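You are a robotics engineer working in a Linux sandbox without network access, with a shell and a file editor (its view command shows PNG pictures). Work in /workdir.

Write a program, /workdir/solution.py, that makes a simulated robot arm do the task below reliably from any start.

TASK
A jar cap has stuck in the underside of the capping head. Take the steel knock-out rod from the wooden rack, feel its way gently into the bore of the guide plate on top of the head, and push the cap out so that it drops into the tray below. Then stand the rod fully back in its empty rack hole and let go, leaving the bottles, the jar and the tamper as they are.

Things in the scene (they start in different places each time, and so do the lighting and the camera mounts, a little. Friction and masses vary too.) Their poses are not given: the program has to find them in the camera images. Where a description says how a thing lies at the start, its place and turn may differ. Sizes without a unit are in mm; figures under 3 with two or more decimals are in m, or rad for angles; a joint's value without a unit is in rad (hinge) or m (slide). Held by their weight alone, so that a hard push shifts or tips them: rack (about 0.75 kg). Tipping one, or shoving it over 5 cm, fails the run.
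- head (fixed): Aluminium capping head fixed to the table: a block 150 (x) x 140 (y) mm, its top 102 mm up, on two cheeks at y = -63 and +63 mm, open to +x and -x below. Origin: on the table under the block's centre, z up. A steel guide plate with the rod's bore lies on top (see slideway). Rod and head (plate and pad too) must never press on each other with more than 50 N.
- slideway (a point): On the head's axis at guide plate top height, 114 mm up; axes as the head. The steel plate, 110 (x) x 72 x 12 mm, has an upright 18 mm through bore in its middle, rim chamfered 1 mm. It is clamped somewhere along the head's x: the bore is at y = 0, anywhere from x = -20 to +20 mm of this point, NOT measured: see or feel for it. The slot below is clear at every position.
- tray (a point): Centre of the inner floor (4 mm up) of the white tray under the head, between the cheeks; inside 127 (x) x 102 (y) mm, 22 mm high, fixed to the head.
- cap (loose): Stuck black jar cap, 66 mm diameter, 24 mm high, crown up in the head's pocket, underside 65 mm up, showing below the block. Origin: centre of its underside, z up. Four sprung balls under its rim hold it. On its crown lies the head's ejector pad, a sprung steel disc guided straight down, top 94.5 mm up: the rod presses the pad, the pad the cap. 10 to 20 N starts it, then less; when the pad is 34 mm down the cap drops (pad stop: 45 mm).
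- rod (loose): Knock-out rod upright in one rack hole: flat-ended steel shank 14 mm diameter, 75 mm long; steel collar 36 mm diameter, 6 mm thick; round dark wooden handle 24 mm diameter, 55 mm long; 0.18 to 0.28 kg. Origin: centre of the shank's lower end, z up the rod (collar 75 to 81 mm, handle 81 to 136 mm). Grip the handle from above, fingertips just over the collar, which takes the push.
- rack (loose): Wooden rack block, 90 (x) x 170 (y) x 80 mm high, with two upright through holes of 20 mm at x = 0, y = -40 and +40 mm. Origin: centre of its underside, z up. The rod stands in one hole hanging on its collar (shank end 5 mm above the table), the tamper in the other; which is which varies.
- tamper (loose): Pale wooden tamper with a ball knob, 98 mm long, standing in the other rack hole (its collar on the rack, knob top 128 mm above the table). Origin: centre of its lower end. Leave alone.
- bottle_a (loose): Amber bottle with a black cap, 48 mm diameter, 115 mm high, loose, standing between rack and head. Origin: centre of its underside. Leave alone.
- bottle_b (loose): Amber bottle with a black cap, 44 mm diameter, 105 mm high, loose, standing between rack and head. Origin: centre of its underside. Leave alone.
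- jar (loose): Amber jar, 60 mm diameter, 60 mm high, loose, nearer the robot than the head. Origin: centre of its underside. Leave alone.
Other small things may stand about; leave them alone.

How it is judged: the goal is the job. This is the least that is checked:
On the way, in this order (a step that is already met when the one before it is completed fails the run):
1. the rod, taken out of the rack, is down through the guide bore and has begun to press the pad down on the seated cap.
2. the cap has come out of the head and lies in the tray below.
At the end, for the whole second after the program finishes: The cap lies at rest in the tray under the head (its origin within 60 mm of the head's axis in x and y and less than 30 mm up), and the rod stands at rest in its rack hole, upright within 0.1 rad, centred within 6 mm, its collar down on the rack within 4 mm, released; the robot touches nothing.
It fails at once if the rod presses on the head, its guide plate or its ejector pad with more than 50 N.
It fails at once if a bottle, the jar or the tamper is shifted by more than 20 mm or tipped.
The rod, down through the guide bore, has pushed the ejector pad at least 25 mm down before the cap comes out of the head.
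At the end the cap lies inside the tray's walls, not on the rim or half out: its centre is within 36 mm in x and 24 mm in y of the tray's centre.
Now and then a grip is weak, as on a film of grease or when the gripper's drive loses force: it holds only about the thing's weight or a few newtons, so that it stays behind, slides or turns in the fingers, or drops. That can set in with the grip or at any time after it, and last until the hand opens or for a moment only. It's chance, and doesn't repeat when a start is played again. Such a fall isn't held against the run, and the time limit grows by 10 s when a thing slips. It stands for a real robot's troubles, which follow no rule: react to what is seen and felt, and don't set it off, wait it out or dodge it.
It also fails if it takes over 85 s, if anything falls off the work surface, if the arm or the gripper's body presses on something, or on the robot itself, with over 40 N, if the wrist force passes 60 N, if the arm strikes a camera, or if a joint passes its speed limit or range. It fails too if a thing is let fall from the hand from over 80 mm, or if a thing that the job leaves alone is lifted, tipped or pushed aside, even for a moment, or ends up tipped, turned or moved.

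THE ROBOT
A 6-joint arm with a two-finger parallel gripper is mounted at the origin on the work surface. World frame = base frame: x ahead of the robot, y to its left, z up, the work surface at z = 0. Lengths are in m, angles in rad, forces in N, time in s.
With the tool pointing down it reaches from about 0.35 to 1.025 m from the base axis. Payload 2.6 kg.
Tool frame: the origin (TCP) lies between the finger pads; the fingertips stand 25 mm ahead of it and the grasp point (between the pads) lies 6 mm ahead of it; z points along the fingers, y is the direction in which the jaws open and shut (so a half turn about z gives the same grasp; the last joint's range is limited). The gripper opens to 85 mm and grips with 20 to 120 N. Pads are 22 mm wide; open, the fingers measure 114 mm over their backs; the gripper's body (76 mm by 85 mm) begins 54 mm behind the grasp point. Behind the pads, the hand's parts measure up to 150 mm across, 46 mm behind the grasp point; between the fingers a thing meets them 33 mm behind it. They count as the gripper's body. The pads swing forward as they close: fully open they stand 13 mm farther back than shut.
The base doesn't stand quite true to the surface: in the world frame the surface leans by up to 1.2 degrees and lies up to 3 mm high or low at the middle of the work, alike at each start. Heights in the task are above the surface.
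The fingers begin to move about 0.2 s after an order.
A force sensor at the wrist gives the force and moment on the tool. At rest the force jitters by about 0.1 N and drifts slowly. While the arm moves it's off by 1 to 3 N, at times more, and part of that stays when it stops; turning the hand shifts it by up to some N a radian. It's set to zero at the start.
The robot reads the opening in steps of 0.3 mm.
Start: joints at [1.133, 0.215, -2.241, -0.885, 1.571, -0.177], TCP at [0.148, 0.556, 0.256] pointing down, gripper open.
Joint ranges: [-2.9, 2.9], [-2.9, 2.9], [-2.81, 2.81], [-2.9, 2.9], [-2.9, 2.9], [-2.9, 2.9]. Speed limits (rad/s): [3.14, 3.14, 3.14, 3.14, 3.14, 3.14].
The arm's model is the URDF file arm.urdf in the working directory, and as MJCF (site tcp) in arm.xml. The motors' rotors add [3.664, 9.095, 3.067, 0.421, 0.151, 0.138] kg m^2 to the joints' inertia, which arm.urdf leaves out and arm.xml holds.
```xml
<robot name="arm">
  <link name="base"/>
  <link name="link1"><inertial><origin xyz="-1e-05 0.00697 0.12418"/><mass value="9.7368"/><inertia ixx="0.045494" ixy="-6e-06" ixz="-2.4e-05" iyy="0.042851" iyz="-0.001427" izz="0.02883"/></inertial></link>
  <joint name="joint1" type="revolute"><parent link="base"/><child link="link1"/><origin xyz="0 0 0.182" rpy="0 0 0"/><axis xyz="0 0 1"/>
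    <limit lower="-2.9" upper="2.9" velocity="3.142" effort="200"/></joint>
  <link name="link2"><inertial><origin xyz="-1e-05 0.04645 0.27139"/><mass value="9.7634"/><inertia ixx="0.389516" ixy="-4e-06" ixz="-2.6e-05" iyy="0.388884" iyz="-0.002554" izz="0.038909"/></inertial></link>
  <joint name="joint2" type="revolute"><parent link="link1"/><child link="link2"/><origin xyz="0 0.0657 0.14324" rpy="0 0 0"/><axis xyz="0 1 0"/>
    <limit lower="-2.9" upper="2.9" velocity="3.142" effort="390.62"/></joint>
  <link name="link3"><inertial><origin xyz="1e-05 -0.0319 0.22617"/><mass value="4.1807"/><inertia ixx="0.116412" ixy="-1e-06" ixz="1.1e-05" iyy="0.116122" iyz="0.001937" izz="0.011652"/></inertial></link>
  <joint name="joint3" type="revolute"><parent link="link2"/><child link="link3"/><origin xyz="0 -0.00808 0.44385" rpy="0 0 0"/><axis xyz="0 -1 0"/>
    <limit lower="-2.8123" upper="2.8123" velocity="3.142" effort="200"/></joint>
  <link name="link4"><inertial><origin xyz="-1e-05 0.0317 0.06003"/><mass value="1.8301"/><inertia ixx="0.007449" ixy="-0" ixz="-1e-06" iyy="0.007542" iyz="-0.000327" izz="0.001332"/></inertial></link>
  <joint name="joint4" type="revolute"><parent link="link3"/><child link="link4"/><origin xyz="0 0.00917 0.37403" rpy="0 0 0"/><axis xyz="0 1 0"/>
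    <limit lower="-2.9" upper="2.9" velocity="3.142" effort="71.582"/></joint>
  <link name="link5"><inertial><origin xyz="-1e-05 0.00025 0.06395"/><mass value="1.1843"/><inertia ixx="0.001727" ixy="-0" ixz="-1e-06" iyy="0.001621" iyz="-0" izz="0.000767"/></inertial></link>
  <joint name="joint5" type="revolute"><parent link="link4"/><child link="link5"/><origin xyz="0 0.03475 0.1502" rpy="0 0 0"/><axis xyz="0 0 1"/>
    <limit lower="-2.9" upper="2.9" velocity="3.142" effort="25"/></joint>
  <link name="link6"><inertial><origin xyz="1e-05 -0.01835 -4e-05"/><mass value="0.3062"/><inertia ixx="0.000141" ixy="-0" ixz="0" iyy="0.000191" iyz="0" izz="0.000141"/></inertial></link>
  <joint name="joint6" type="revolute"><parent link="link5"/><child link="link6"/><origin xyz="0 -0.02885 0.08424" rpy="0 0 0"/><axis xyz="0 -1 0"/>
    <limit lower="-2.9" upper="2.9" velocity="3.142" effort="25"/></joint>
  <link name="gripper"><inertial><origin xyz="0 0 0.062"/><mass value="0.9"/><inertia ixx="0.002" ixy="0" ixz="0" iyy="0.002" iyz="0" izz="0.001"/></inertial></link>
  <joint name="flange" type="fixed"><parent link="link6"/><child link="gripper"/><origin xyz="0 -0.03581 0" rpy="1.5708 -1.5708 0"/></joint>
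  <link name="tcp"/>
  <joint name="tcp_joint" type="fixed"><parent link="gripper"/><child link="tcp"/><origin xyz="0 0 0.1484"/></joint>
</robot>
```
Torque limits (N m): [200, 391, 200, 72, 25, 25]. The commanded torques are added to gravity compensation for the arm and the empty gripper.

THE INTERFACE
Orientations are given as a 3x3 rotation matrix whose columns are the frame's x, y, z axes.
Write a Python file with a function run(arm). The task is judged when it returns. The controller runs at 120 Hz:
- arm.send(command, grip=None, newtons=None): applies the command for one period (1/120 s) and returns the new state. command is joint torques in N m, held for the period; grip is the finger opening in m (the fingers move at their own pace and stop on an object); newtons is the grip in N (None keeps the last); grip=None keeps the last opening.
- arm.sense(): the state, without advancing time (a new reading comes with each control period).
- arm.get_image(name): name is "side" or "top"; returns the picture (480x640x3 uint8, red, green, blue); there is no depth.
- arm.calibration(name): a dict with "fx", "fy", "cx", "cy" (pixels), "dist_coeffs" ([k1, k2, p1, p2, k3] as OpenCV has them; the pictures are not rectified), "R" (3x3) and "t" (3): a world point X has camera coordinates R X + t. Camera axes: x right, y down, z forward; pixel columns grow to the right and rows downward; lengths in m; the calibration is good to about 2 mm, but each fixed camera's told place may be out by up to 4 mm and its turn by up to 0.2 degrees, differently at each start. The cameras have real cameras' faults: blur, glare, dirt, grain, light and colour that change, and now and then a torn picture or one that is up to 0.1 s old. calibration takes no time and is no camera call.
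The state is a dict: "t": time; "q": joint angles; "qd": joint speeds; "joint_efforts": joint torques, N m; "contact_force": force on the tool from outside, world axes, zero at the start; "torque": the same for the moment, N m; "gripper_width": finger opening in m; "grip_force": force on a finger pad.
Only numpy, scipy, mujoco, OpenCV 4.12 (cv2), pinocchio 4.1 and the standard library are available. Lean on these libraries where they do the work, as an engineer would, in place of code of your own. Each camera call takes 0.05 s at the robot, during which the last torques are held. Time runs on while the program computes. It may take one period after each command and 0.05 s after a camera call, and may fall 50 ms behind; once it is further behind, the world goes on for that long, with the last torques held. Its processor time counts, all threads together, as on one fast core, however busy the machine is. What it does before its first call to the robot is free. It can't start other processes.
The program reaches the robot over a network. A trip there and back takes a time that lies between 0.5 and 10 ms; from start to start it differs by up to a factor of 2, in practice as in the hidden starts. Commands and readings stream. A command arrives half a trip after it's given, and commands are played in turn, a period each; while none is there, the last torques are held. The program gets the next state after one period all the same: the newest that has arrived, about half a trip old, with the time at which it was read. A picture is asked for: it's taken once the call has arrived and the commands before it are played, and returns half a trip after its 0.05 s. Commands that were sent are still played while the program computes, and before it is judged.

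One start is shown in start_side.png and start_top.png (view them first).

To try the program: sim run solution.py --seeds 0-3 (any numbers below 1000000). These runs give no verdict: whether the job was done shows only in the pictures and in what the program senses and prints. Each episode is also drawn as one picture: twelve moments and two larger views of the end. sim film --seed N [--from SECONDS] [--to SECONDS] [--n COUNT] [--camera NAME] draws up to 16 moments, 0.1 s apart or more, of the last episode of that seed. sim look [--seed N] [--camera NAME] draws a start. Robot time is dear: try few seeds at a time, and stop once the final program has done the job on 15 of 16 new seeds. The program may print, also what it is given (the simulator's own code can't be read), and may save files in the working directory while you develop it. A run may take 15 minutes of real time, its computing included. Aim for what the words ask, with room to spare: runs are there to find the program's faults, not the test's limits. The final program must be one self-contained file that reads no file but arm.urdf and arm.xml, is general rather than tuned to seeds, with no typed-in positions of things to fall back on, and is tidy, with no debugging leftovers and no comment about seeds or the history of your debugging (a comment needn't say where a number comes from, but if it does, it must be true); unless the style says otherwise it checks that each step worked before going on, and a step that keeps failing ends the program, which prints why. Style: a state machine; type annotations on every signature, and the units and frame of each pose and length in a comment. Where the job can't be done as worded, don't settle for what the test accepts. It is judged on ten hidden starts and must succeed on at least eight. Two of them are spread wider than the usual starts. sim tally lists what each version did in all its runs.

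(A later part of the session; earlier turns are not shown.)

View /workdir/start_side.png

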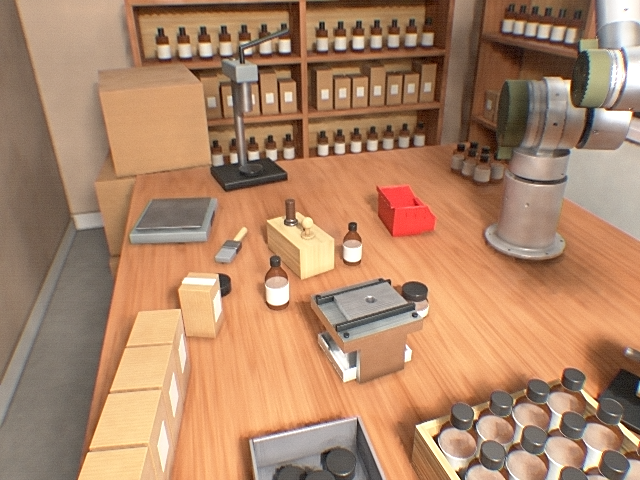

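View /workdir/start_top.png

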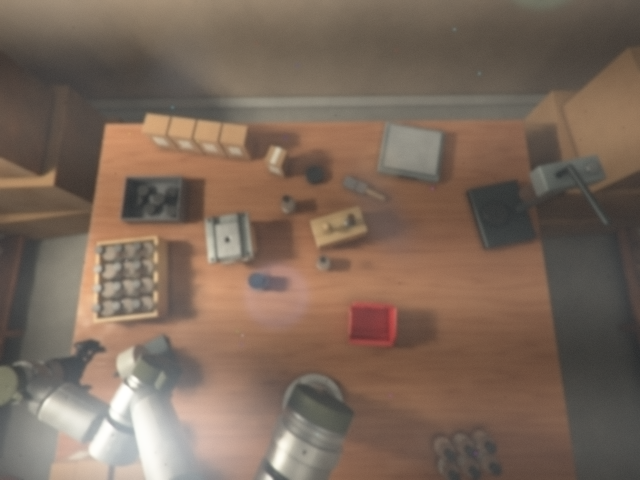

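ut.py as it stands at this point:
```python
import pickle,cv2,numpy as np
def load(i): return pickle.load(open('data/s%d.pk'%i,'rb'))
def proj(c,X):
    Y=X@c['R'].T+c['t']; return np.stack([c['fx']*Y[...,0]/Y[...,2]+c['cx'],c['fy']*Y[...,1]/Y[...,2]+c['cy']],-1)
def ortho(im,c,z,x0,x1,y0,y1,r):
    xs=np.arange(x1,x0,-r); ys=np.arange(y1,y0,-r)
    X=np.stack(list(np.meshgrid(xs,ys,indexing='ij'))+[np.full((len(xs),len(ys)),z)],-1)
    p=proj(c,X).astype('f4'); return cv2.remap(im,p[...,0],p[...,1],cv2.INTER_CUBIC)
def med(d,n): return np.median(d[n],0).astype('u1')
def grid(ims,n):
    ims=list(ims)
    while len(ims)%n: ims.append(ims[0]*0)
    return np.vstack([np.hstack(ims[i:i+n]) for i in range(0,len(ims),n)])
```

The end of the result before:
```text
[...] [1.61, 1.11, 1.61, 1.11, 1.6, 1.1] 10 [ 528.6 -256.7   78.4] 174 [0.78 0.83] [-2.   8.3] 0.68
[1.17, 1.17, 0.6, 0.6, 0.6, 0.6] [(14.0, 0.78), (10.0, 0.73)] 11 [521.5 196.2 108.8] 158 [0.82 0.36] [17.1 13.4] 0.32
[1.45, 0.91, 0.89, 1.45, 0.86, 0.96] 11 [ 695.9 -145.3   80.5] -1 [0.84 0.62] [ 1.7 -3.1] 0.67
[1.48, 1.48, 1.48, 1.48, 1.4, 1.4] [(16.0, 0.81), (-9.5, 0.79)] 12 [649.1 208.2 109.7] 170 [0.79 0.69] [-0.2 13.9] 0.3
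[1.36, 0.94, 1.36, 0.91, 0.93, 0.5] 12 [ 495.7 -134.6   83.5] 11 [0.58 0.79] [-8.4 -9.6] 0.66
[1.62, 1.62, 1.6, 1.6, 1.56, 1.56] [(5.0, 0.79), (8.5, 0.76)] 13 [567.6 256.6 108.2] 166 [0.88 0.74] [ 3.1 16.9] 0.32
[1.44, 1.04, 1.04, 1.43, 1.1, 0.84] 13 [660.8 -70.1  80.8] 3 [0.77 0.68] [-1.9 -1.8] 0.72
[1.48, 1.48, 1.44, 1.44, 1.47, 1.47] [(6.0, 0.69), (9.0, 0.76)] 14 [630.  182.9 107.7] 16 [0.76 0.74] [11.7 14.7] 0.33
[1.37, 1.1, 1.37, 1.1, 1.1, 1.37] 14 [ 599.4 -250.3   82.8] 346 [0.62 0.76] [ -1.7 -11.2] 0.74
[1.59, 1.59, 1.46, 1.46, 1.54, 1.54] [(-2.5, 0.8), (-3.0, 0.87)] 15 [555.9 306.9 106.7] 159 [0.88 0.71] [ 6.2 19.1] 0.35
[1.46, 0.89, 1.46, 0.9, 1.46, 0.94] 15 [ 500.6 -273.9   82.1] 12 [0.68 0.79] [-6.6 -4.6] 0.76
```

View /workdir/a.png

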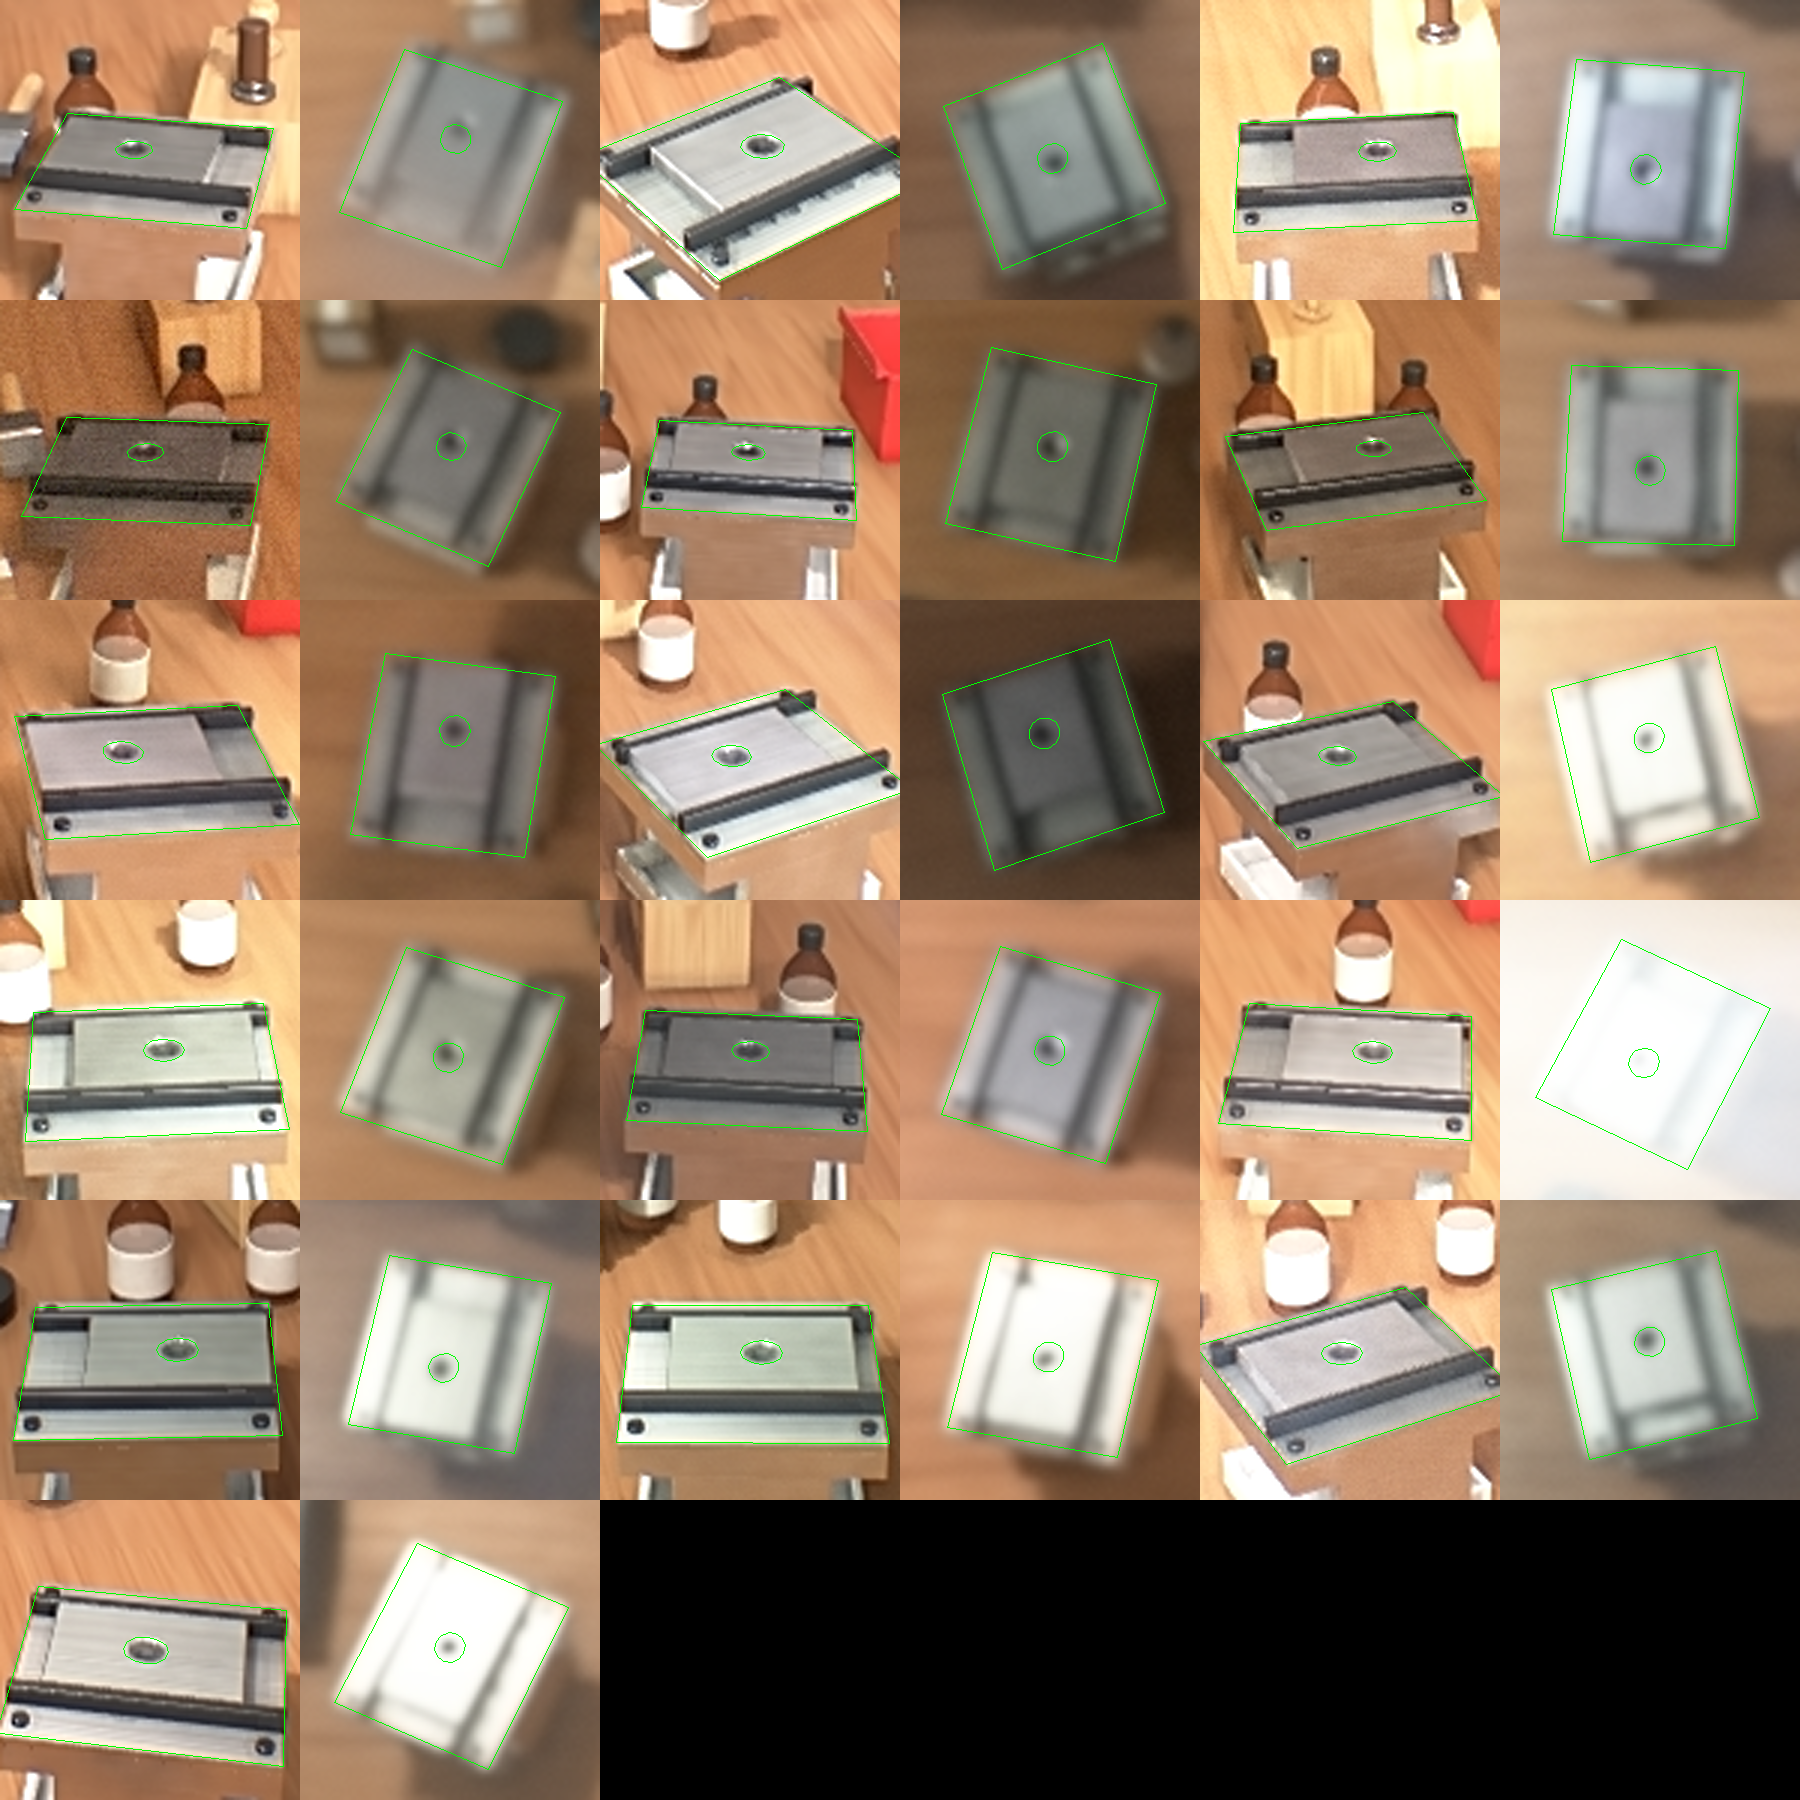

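```bash
cd /workdir; cat > t1.py <<'E'
import numpy as np, mujoco, pickle, time
from scipy.spatial.transform import Rotation as Ro
DT=1/120
def run(arm):
    m=mujoco.MjModel.from_xml_path('arm.xml'); d=mujoco.MjData(m)
    def kin(q):
        d.qpos[:]=q; mujoco.mj_kinematics(m,d); mujoco.mj_comPos(m,d)
        J=np.zeros((6,6)); mujoco.mj_jacSite(m,d,J[:3],J[3:],0)
        return d.site_xpos[0].copy(),d.site_xmat[0].reshape(3,3).copy(),J
    s=arm.sense(); qr=s['q'].copy(); p0,R0,_=kin(qr); print(p0,R0)
    L=[]; st=dict(qr=qr,v=np.zeros(6),I=np.zeros(6),s=s)
    def step(p,R,g=None):
        q=st['qr'].copy()
        for i in range(2):
            a,B,J=kin(q); q+=np.linalg.solve(J,np.r_[p-a,Ro.from_matrix(R@B.T).as_rotvec()])
        v=(q-st['qr'])/DT; acc=np.clip((v-st['v'])/DT,-15,15); st['qr']=q; st['v']=v
        s=st['s']; d.qpos[:]=s['q']; d.qvel[:]=0; mujoco.mj_forward(m,d); g0=d.qfrc_bias.copy(); d.qvel[:]=v; mujoco.mj_forward(m,d)
        M=np.zeros((6,6)); mujoco.mj_fullM(m,M,d.qM) if hasattr(d,'qM') else mujoco.mj_fullM(m,d,M)
        e=q-v*2*DT-s['q']; st['I']+=M@e*1600*DT
        tau=M@(acc+350*e+32*(v-s['qd']))+st['I']+d.qfrc_bias-g0
        st['s']=s2=arm.send(tau,g)
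        L.append(np.r_[s2['t'],p,kin(s2['q'])[0],s2['contact_force'],s2['torque'],tau,s2['q'],s2['qd'],q,v,s2['gripper_width'],s2['grip_force'],M@acc])
    def mv(a,b,T,Ra,Rb,g=None):
        n=int(T/DT); rv=Ro.from_matrix(Rb@Ra.T).as_rotvec()
        for i in range(1,n+1):
            u=i/n; u=u**3*(10-15*u+6*u*u); step(a+(b-a)*u,Ro.from_rotvec(rv*u).as_matrix()@Ra,g)
    R=np.diag([1.,-1,-1]); 
    if R0[0,0]<0: R=np.diag([-1.,1,-1])
    p=np.array([.55,0,.3]); mv(p0,p,2.5,R0,R); mv(p,p,1,R,R,0.)
    for dd,T in(([0,0,-.05],1),([0,0,-.02],2),([.004,0,0],1),([-.008,0,0],1.5),([0,.004,0],1),([0,-.008,0],1.5),([0,.2,0],1.5)):
        mv(p,p+dd,T,R,R); p=p+dd; mv(p,p,.4,R,R)
    for i in range(360):
        step(p+np.array([np.cos(i*DT*3),np.sin(i*DT*3),0])*.005*i/360,R,0.05)
    print(st['qr'])
    np.save('log.npy',L)
E
cat >> ut.py <<'E'
def plot(t,rows,fn='a.png',W=1800,H=220,marks=()):
    out=[]
    for name,Y in rows:
        Y=np.asarray(Y).reshape(len(t),-1); im=np.full((H,W,3),255,'u1'); lo,hi=Y.min(),Y.max()+1e-9
        X=lambda a:(60+(a-t[0])/(t[-1]-t[0])*(W-70))
        for k in np.arange(np.ceil(t[0]),t[-1]): cv2.line(im,(int(X(k)),0),(int(X(k)),H),(225,)*3); cv2.putText(im,str(int(k)),(int(X(k)),H-2),0,.35,(0,0,0))
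        for v in np.linspace(lo,hi,5).tolist()+[0]:
            y=int(H-14-(v-lo)/(hi-lo)*(H-28)); cv2.line(im,(60,y),(W,y),(200,)*3); cv2.putText(im,'%.3g'%v,(0,y+4),0,.4,(0,0,0))
        for j in range(Y.shape[1]):
            cv2.polylines(im,[np.c_[X(t),H-14-(Y[:,j]-lo)/(hi-lo)*(H-28)].astype('i4')],False,[(0,0,255),(0,150,0),(255,0,0),(0,160,200),(200,0,200),(0,0,0)][j])
        cv2.putText(im,name,(70,12),0,.5,(0,0,0)); out.append(im)
    cv2.imwrite(fn,np.vstack(out))
E
sim run t1.py --seeds 0; python - <<'E'
from ut import *
L=np.load('log.npy');t=L[:,0]
plot(t,[('err mm',np.clip((L[:,4:7]-L[:,1:4])*1e3,-3,3)),('F',L[:,7:10]),('T',L[:,10:13]),('tau-Ma',(L[:,13:19]-L[:,45:51])[:,:3]),('tau',L[:,16:19]),('qerr',np.clip(L[:,31:37]-L[:,19:25],-.01,.01)),('qd',np.clip(L[:,25:31],-.05,.05)),('w',L[:,43])])
E
```

View /workdir/a.png

```text
seed 0: stopped at 0.00 s: the program stopped with an error, or used up its computing time (0.0 s)
  peaks (forces smoothed over 0.04 s; joint_speed as a share of its limit): {'wrist_N': 0.0, 'joint_speed': 0.0}
  printed:
    Traceback (most recent call last):
      File "/workdir/t1.py", line 29, in run
        p=np.array([.55,0,.3]); mv(p0,p,2.5,R0,R); mv(p,p,1,R,R,0.)
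                                ~~^^^^^^^^^^^^^^^
      File "/workdir/t1.py", line 26, in mv
        u=i/n; u=u**3*(10-15*u+6*u*u); step(a+(b-a)*u,Ro.from_rotvec(rv*u).as_matrix()@Ra,g)
                                       ~~~~^^^^^^^^^^^^^^^^^^^^^^^^^^^^^^^^^^^^^^^^^^^^^^^^^
      File "/workdir/t1.py", line 18, in step
        M=np.zeros((6,6)); mujoco.mj_fullM(m,M,d.qM) if hasattr(d,'qM') else mujoco.mj_fullM(m,d,M)
                           ~~~~~~~~~~~~~~~^^^^^^^^^^
    TypeError: mj_fullM(): incompatible function arguments. The following argument types are supported:
        1. (m: mujoco._structs.MjModel, d: mujoco._structs.MjData, dst: typing.Annotated[numpy.typing.NDArray[numpy.float64], "[m, n]", "flags.writeable", "flags.c_contiguous"]) -> None
    
    Invoked with: <mujoco._structs.MjModel object at 0x7fd49b4d6330>, array([[0., 0., 0., 0., 0., 0.],
           [0., 0., 0., 0., 0., 0.],
           [0., 0., 0., 0., 0., 0.],
           [0., 0., 0., 0., 0., 0.],
           [0., 0., 0., 0., 0., 0.],
           [0., 0., 0., 0., 0., 0.]]), array([ 5.26186905e+00,  1.19230331e+01, -3.67140754e-01,  4.52556677e+00,
           -7.57768459e-01, -1.55050497e-01,  5.74727309e-01, -3.44430958e-01,
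            3.47387039e-01,  1.39879249e-02,  1.69028719e-01,  9.59307379e-07,
           -3.19104443e-06,  4.04221342e-06,  7.21587513e-02,  1.39191001e-01,
            5.99778086e-07, -5.62555827e-08,  3.60018192e-07,  9.71442415e-08,
           -1.18384480e-03])
    [0.14594438 0.55209224 0.24961874] [[ 0.2566909   0.96647283 -0.00632816]
     [ 0.9663821  -0.25675523 -0.01350551]
     [-0.0146775  -0.00264868 -0.99988877]]
1 run
Traceback (most recent call last):
  File "<stdin>", line 2, in <module>
FileNotFoundError: [Errno 2] No such file or directory: 'log.npy'
```

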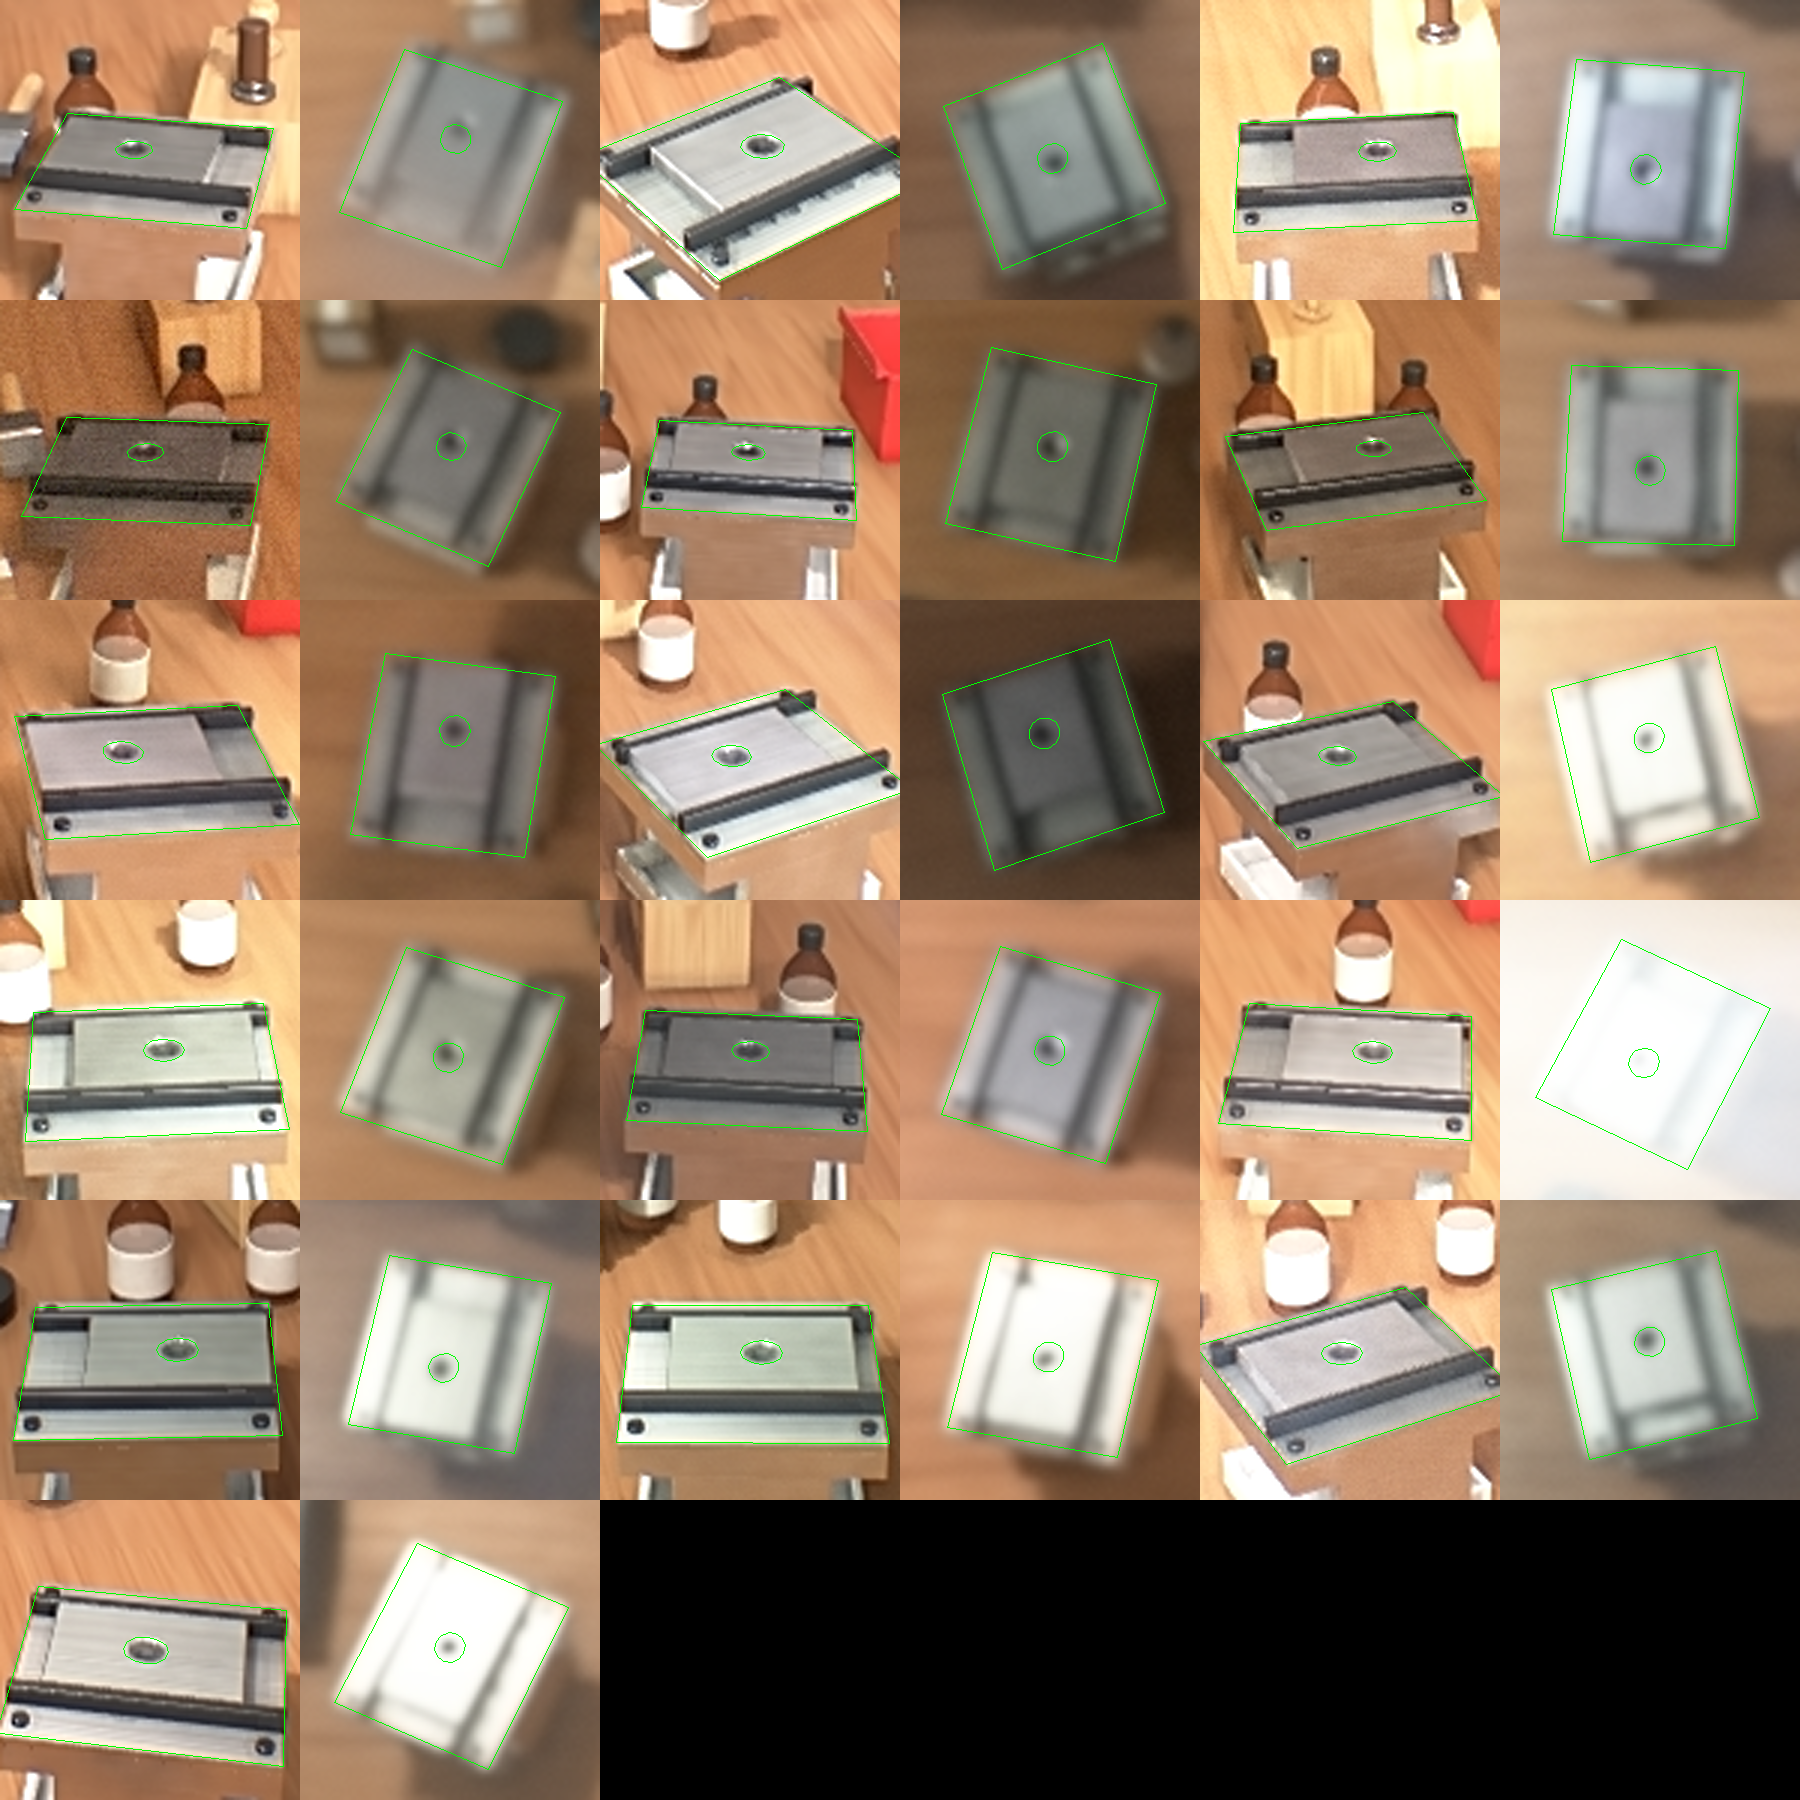

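```bash
cd /workdir; sed -i "s/mujoco.mj_fullM(m,M,d.qM) if hasattr(d,'qM') else //" t1.py; cat > p1.py <<'E'
from ut import *
L=np.load('log.npy');t=L[:,0]
plot(t,[('err mm',np.clip((L[:,4:7]-L[:,1:4])*1e3,-3,3)),('F',L[:,7:10]),('T',L[:,10:13]),('tau-Ma',(L[:,13:19]-L[:,45:51])[:,:3]),('tau',L[:,16:19]),('qerr',np.clip(L[:,31:37]-L[:,19:25],-.01,.01)),('qd',np.clip(L[:,25:31],-.05,.05)),('w',L[:,43])])
E
sim run t1.py --seeds 0; python p1.py
```

View /workdir/a.png

```text
seed 0: ran (20.1 s)
  peaks (forces smoothed over 0.04 s; joint_speed as a share of its limit): {'wrist_N': 1.63, 'joint_speed': 0.37}
  printed:
    [0.14594438 0.55209224 0.24961874] [[ 0.2566909   0.96647283 -0.00632816]
     [ 0.9663821  -0.25675523 -0.01350551]
     [-0.0146775  -0.00264868 -0.99988877]]
    [ 0.17380224  0.27899505 -2.26338919 -0.97158727  1.57079271  0.17379857]
seed 0 drawn, picture: /workdir/pics/film_18_0.png
1 run
```

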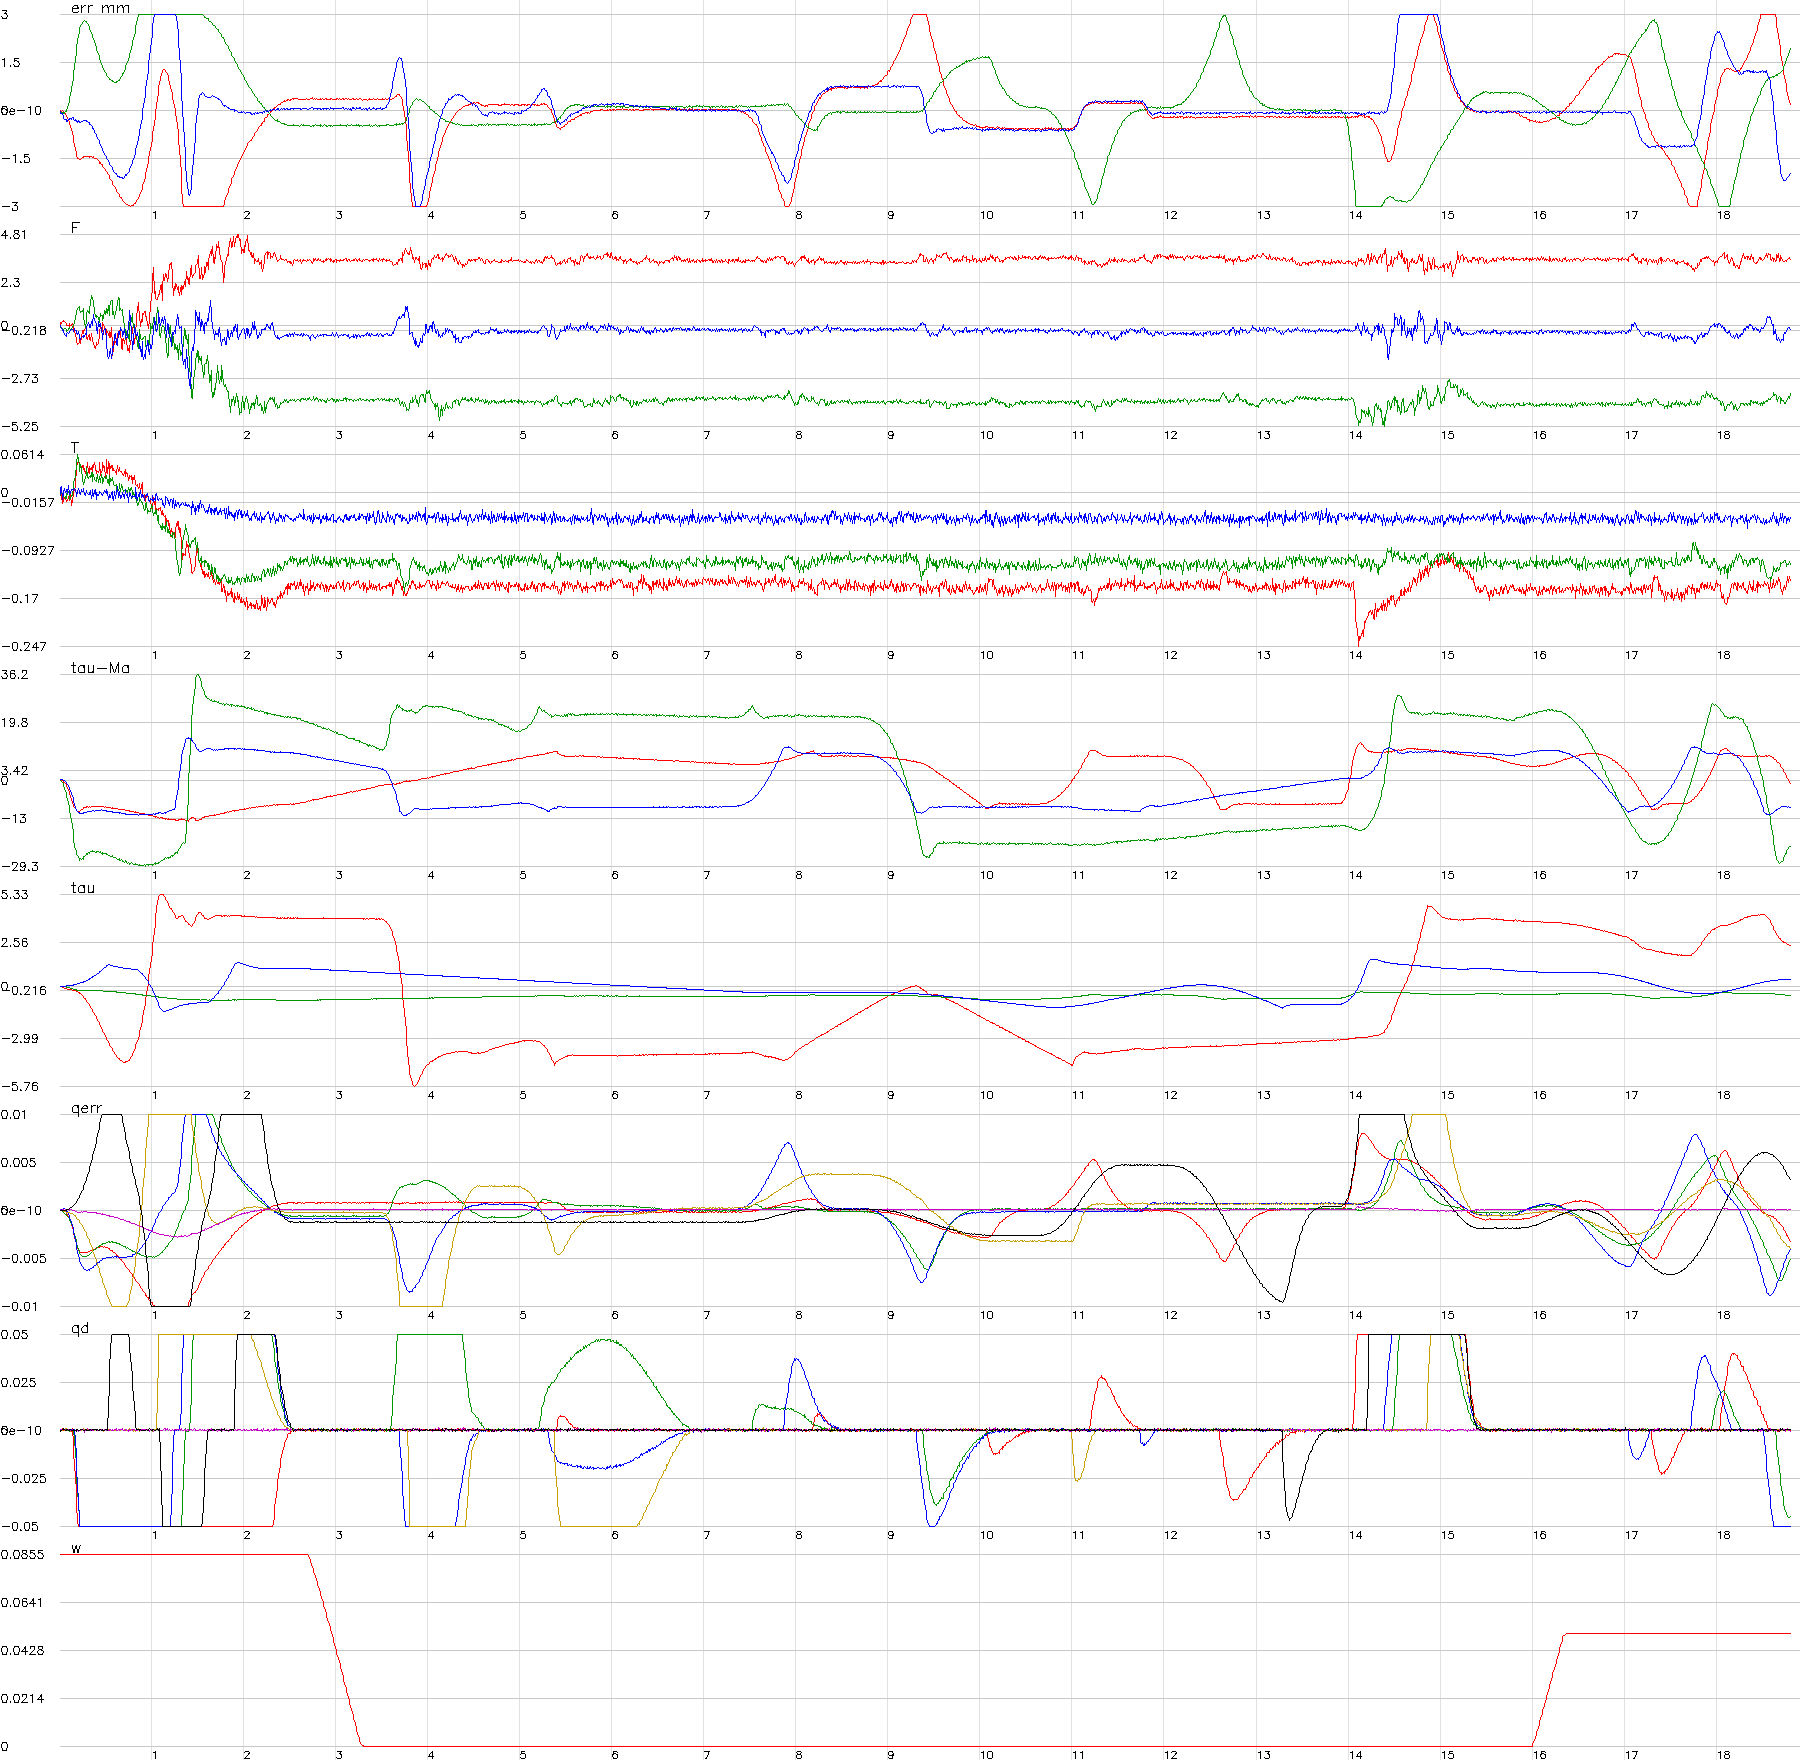

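```bash
cd /workdir; cat > t2.py <<'E'
import numpy as np, mujoco, time
DT=1/120
def run(arm):
    m=mujoco.MjModel.from_xml_path('arm.xml'); d=mujoco.MjData(m)
    s=arm.sense(); q0=s['q'].copy(); L=[]; I=np.zeros(6); M=np.zeros((6,6))
    A=np.array([-.1,-.1,.1,.1,.1,.1])
    for i in range(600):
        t=i*DT; w=2*np.pi/2.5
        q=q0+A*(1-np.cos(w*t)); v=A*w*np.sin(w*t); a=A*w*w*np.cos(w*t)
        d.qpos[:]=s['q']; d.qvel[:]=0; mujoco.mj_forward(m,d); g0=d.qfrc_bias.copy(); d.qvel[:]=v; mujoco.mj_forward(m,d); mujoco.mj_fullM(m,d,M)
        e=q-v*2*DT-s['q']; I+=M@e*1600*DT
        tau=M@(a+350*e+32*(v-s['qd']))+I+np.array([7,19,8,3.3,.7,.7])*np.tanh(v/.005)
        s=arm.send(tau+d.qfrc_bias-g0)
        L.append(np.r_[s['t'],tau-M@a,s['qd'],g0,e,s['joint_efforts'],tau])
    for i in range(20): arm.send(np.zeros(6))
    np.save('f%d.npy'%time.time_ns(),L)
E
sim run t2.py --seeds 1-3|grep -v draw; python - <<'E'
import numpy as np,glob
np.set_printoptions(precision=2,suppress=True,linewidth=150)
for f in sorted(glob.glob('f1*.npy')):
    L=np.load(f); o=[]
    for j in range(6):
        v=L[:,7+j];k=abs(v)>.06
        o.append(np.linalg.lstsq(np.c_[np.sign(v),v,v*0+1][k],L[k,1+j],rcond=None)[0])
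    print(np.array(o).T, L[:,13:19].mean(0), abs(L[:,19:25]).max(0)*1e3, L[:6,0]*120)
L=np.load('log.npy')
for j in range(6):
    for a,b in((0,1.2),(1.6,2.4),(5.5,6.5),(14.6,15.2)):
        v=L[:,25+j];k=(abs(v)>.01)&(L[:,0]>a)&(L[:,0]<b)
        if k.sum()>5: print(j,a,round(np.median((L[k,13+j]-L[k,45+j])*np.sign(v[k])),2),round(np.median(v[k]),2),end=' | ')
    print()
E
```

```text
seed 1: ran (6.47 s)
  peaks (forces smoothed over 0.04 s; joint_speed as a share of its limit): {'wrist_N': 1.4, 'joint_speed': 0.09}
seed 2: ran (6.47 s)
  peaks (forces smoothed over 0.04 s; joint_speed as a share of its limit): {'wrist_N': 1.41, 'joint_speed': 0.09}
seed 3: ran (6.47 s)
  peaks (forces smoothed over 0.04 s; joint_speed as a share of its limit): {'wrist_N': 1.4, 'joint_speed': 0.09}
3 run
[[ 8.63 22.2   9.73  4.1   1.27  1.13]
 [ 3.33 14.78  3.54  0.44  0.22  0.15]
 [ 0.02  0.05 -0.03 -0.   -0.   -0.  ]] [  0.   -32.73  25.21  -6.41   0.12   0.  ] [ 1.68  1.72  2.16  8.15 14.26 12.08] [1. 2. 3. 4. 5. 6.]
[[ 8.63 22.18  9.73  4.1   1.27  1.13]
 [ 3.32 14.85  3.54  0.44  0.22  0.15]
 [ 0.01  0.04 -0.03 -0.   -0.   -0.  ]] [  0.   -32.73  25.21  -6.41   0.12   0.  ] [ 1.69  1.71  2.14  8.18 14.25 12.07] [1. 2. 3. 4. 5. 6.]
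[[ 8.62 22.2   9.74  4.1   1.27  1.13]
 [ 3.36 14.77  3.49  0.45  0.22  0.15]
 [ 0.01  0.04 -0.03 -0.   -0.   -0.  ]] [  0.   -32.73  25.21  -6.41   0.12   0.  ] [ 1.69  1.72  2.15  8.12 14.25 12.08] [1. 2. 3. 4. 5. 6.]
0 0 10.32 -0.57 | 0 1.6 9.91 -0.3 | 0 14.6 10.18 0.36 | 
1 0 27.02 -0.35 | 1 1.6 24.98 0.23 | 1 5.5 22.35 0.04 | 1 14.6 22.69 0.09 | 
2 0 11.25 -0.3 | 2 1.6 10.38 0.3 | 2 5.5 9.33 -0.02 | 2 14.6 9.63 0.13 | 
3 0 5.22 0.16 | 3 1.6 4.01 0.06 | 3 5.5 4.0 -0.07 | 3 14.6 4.02 0.09 | 

5 0 1.15 0.05 | 5 1.6 1.1 0.13 | 5 14.6 1.21 0.36 |
```

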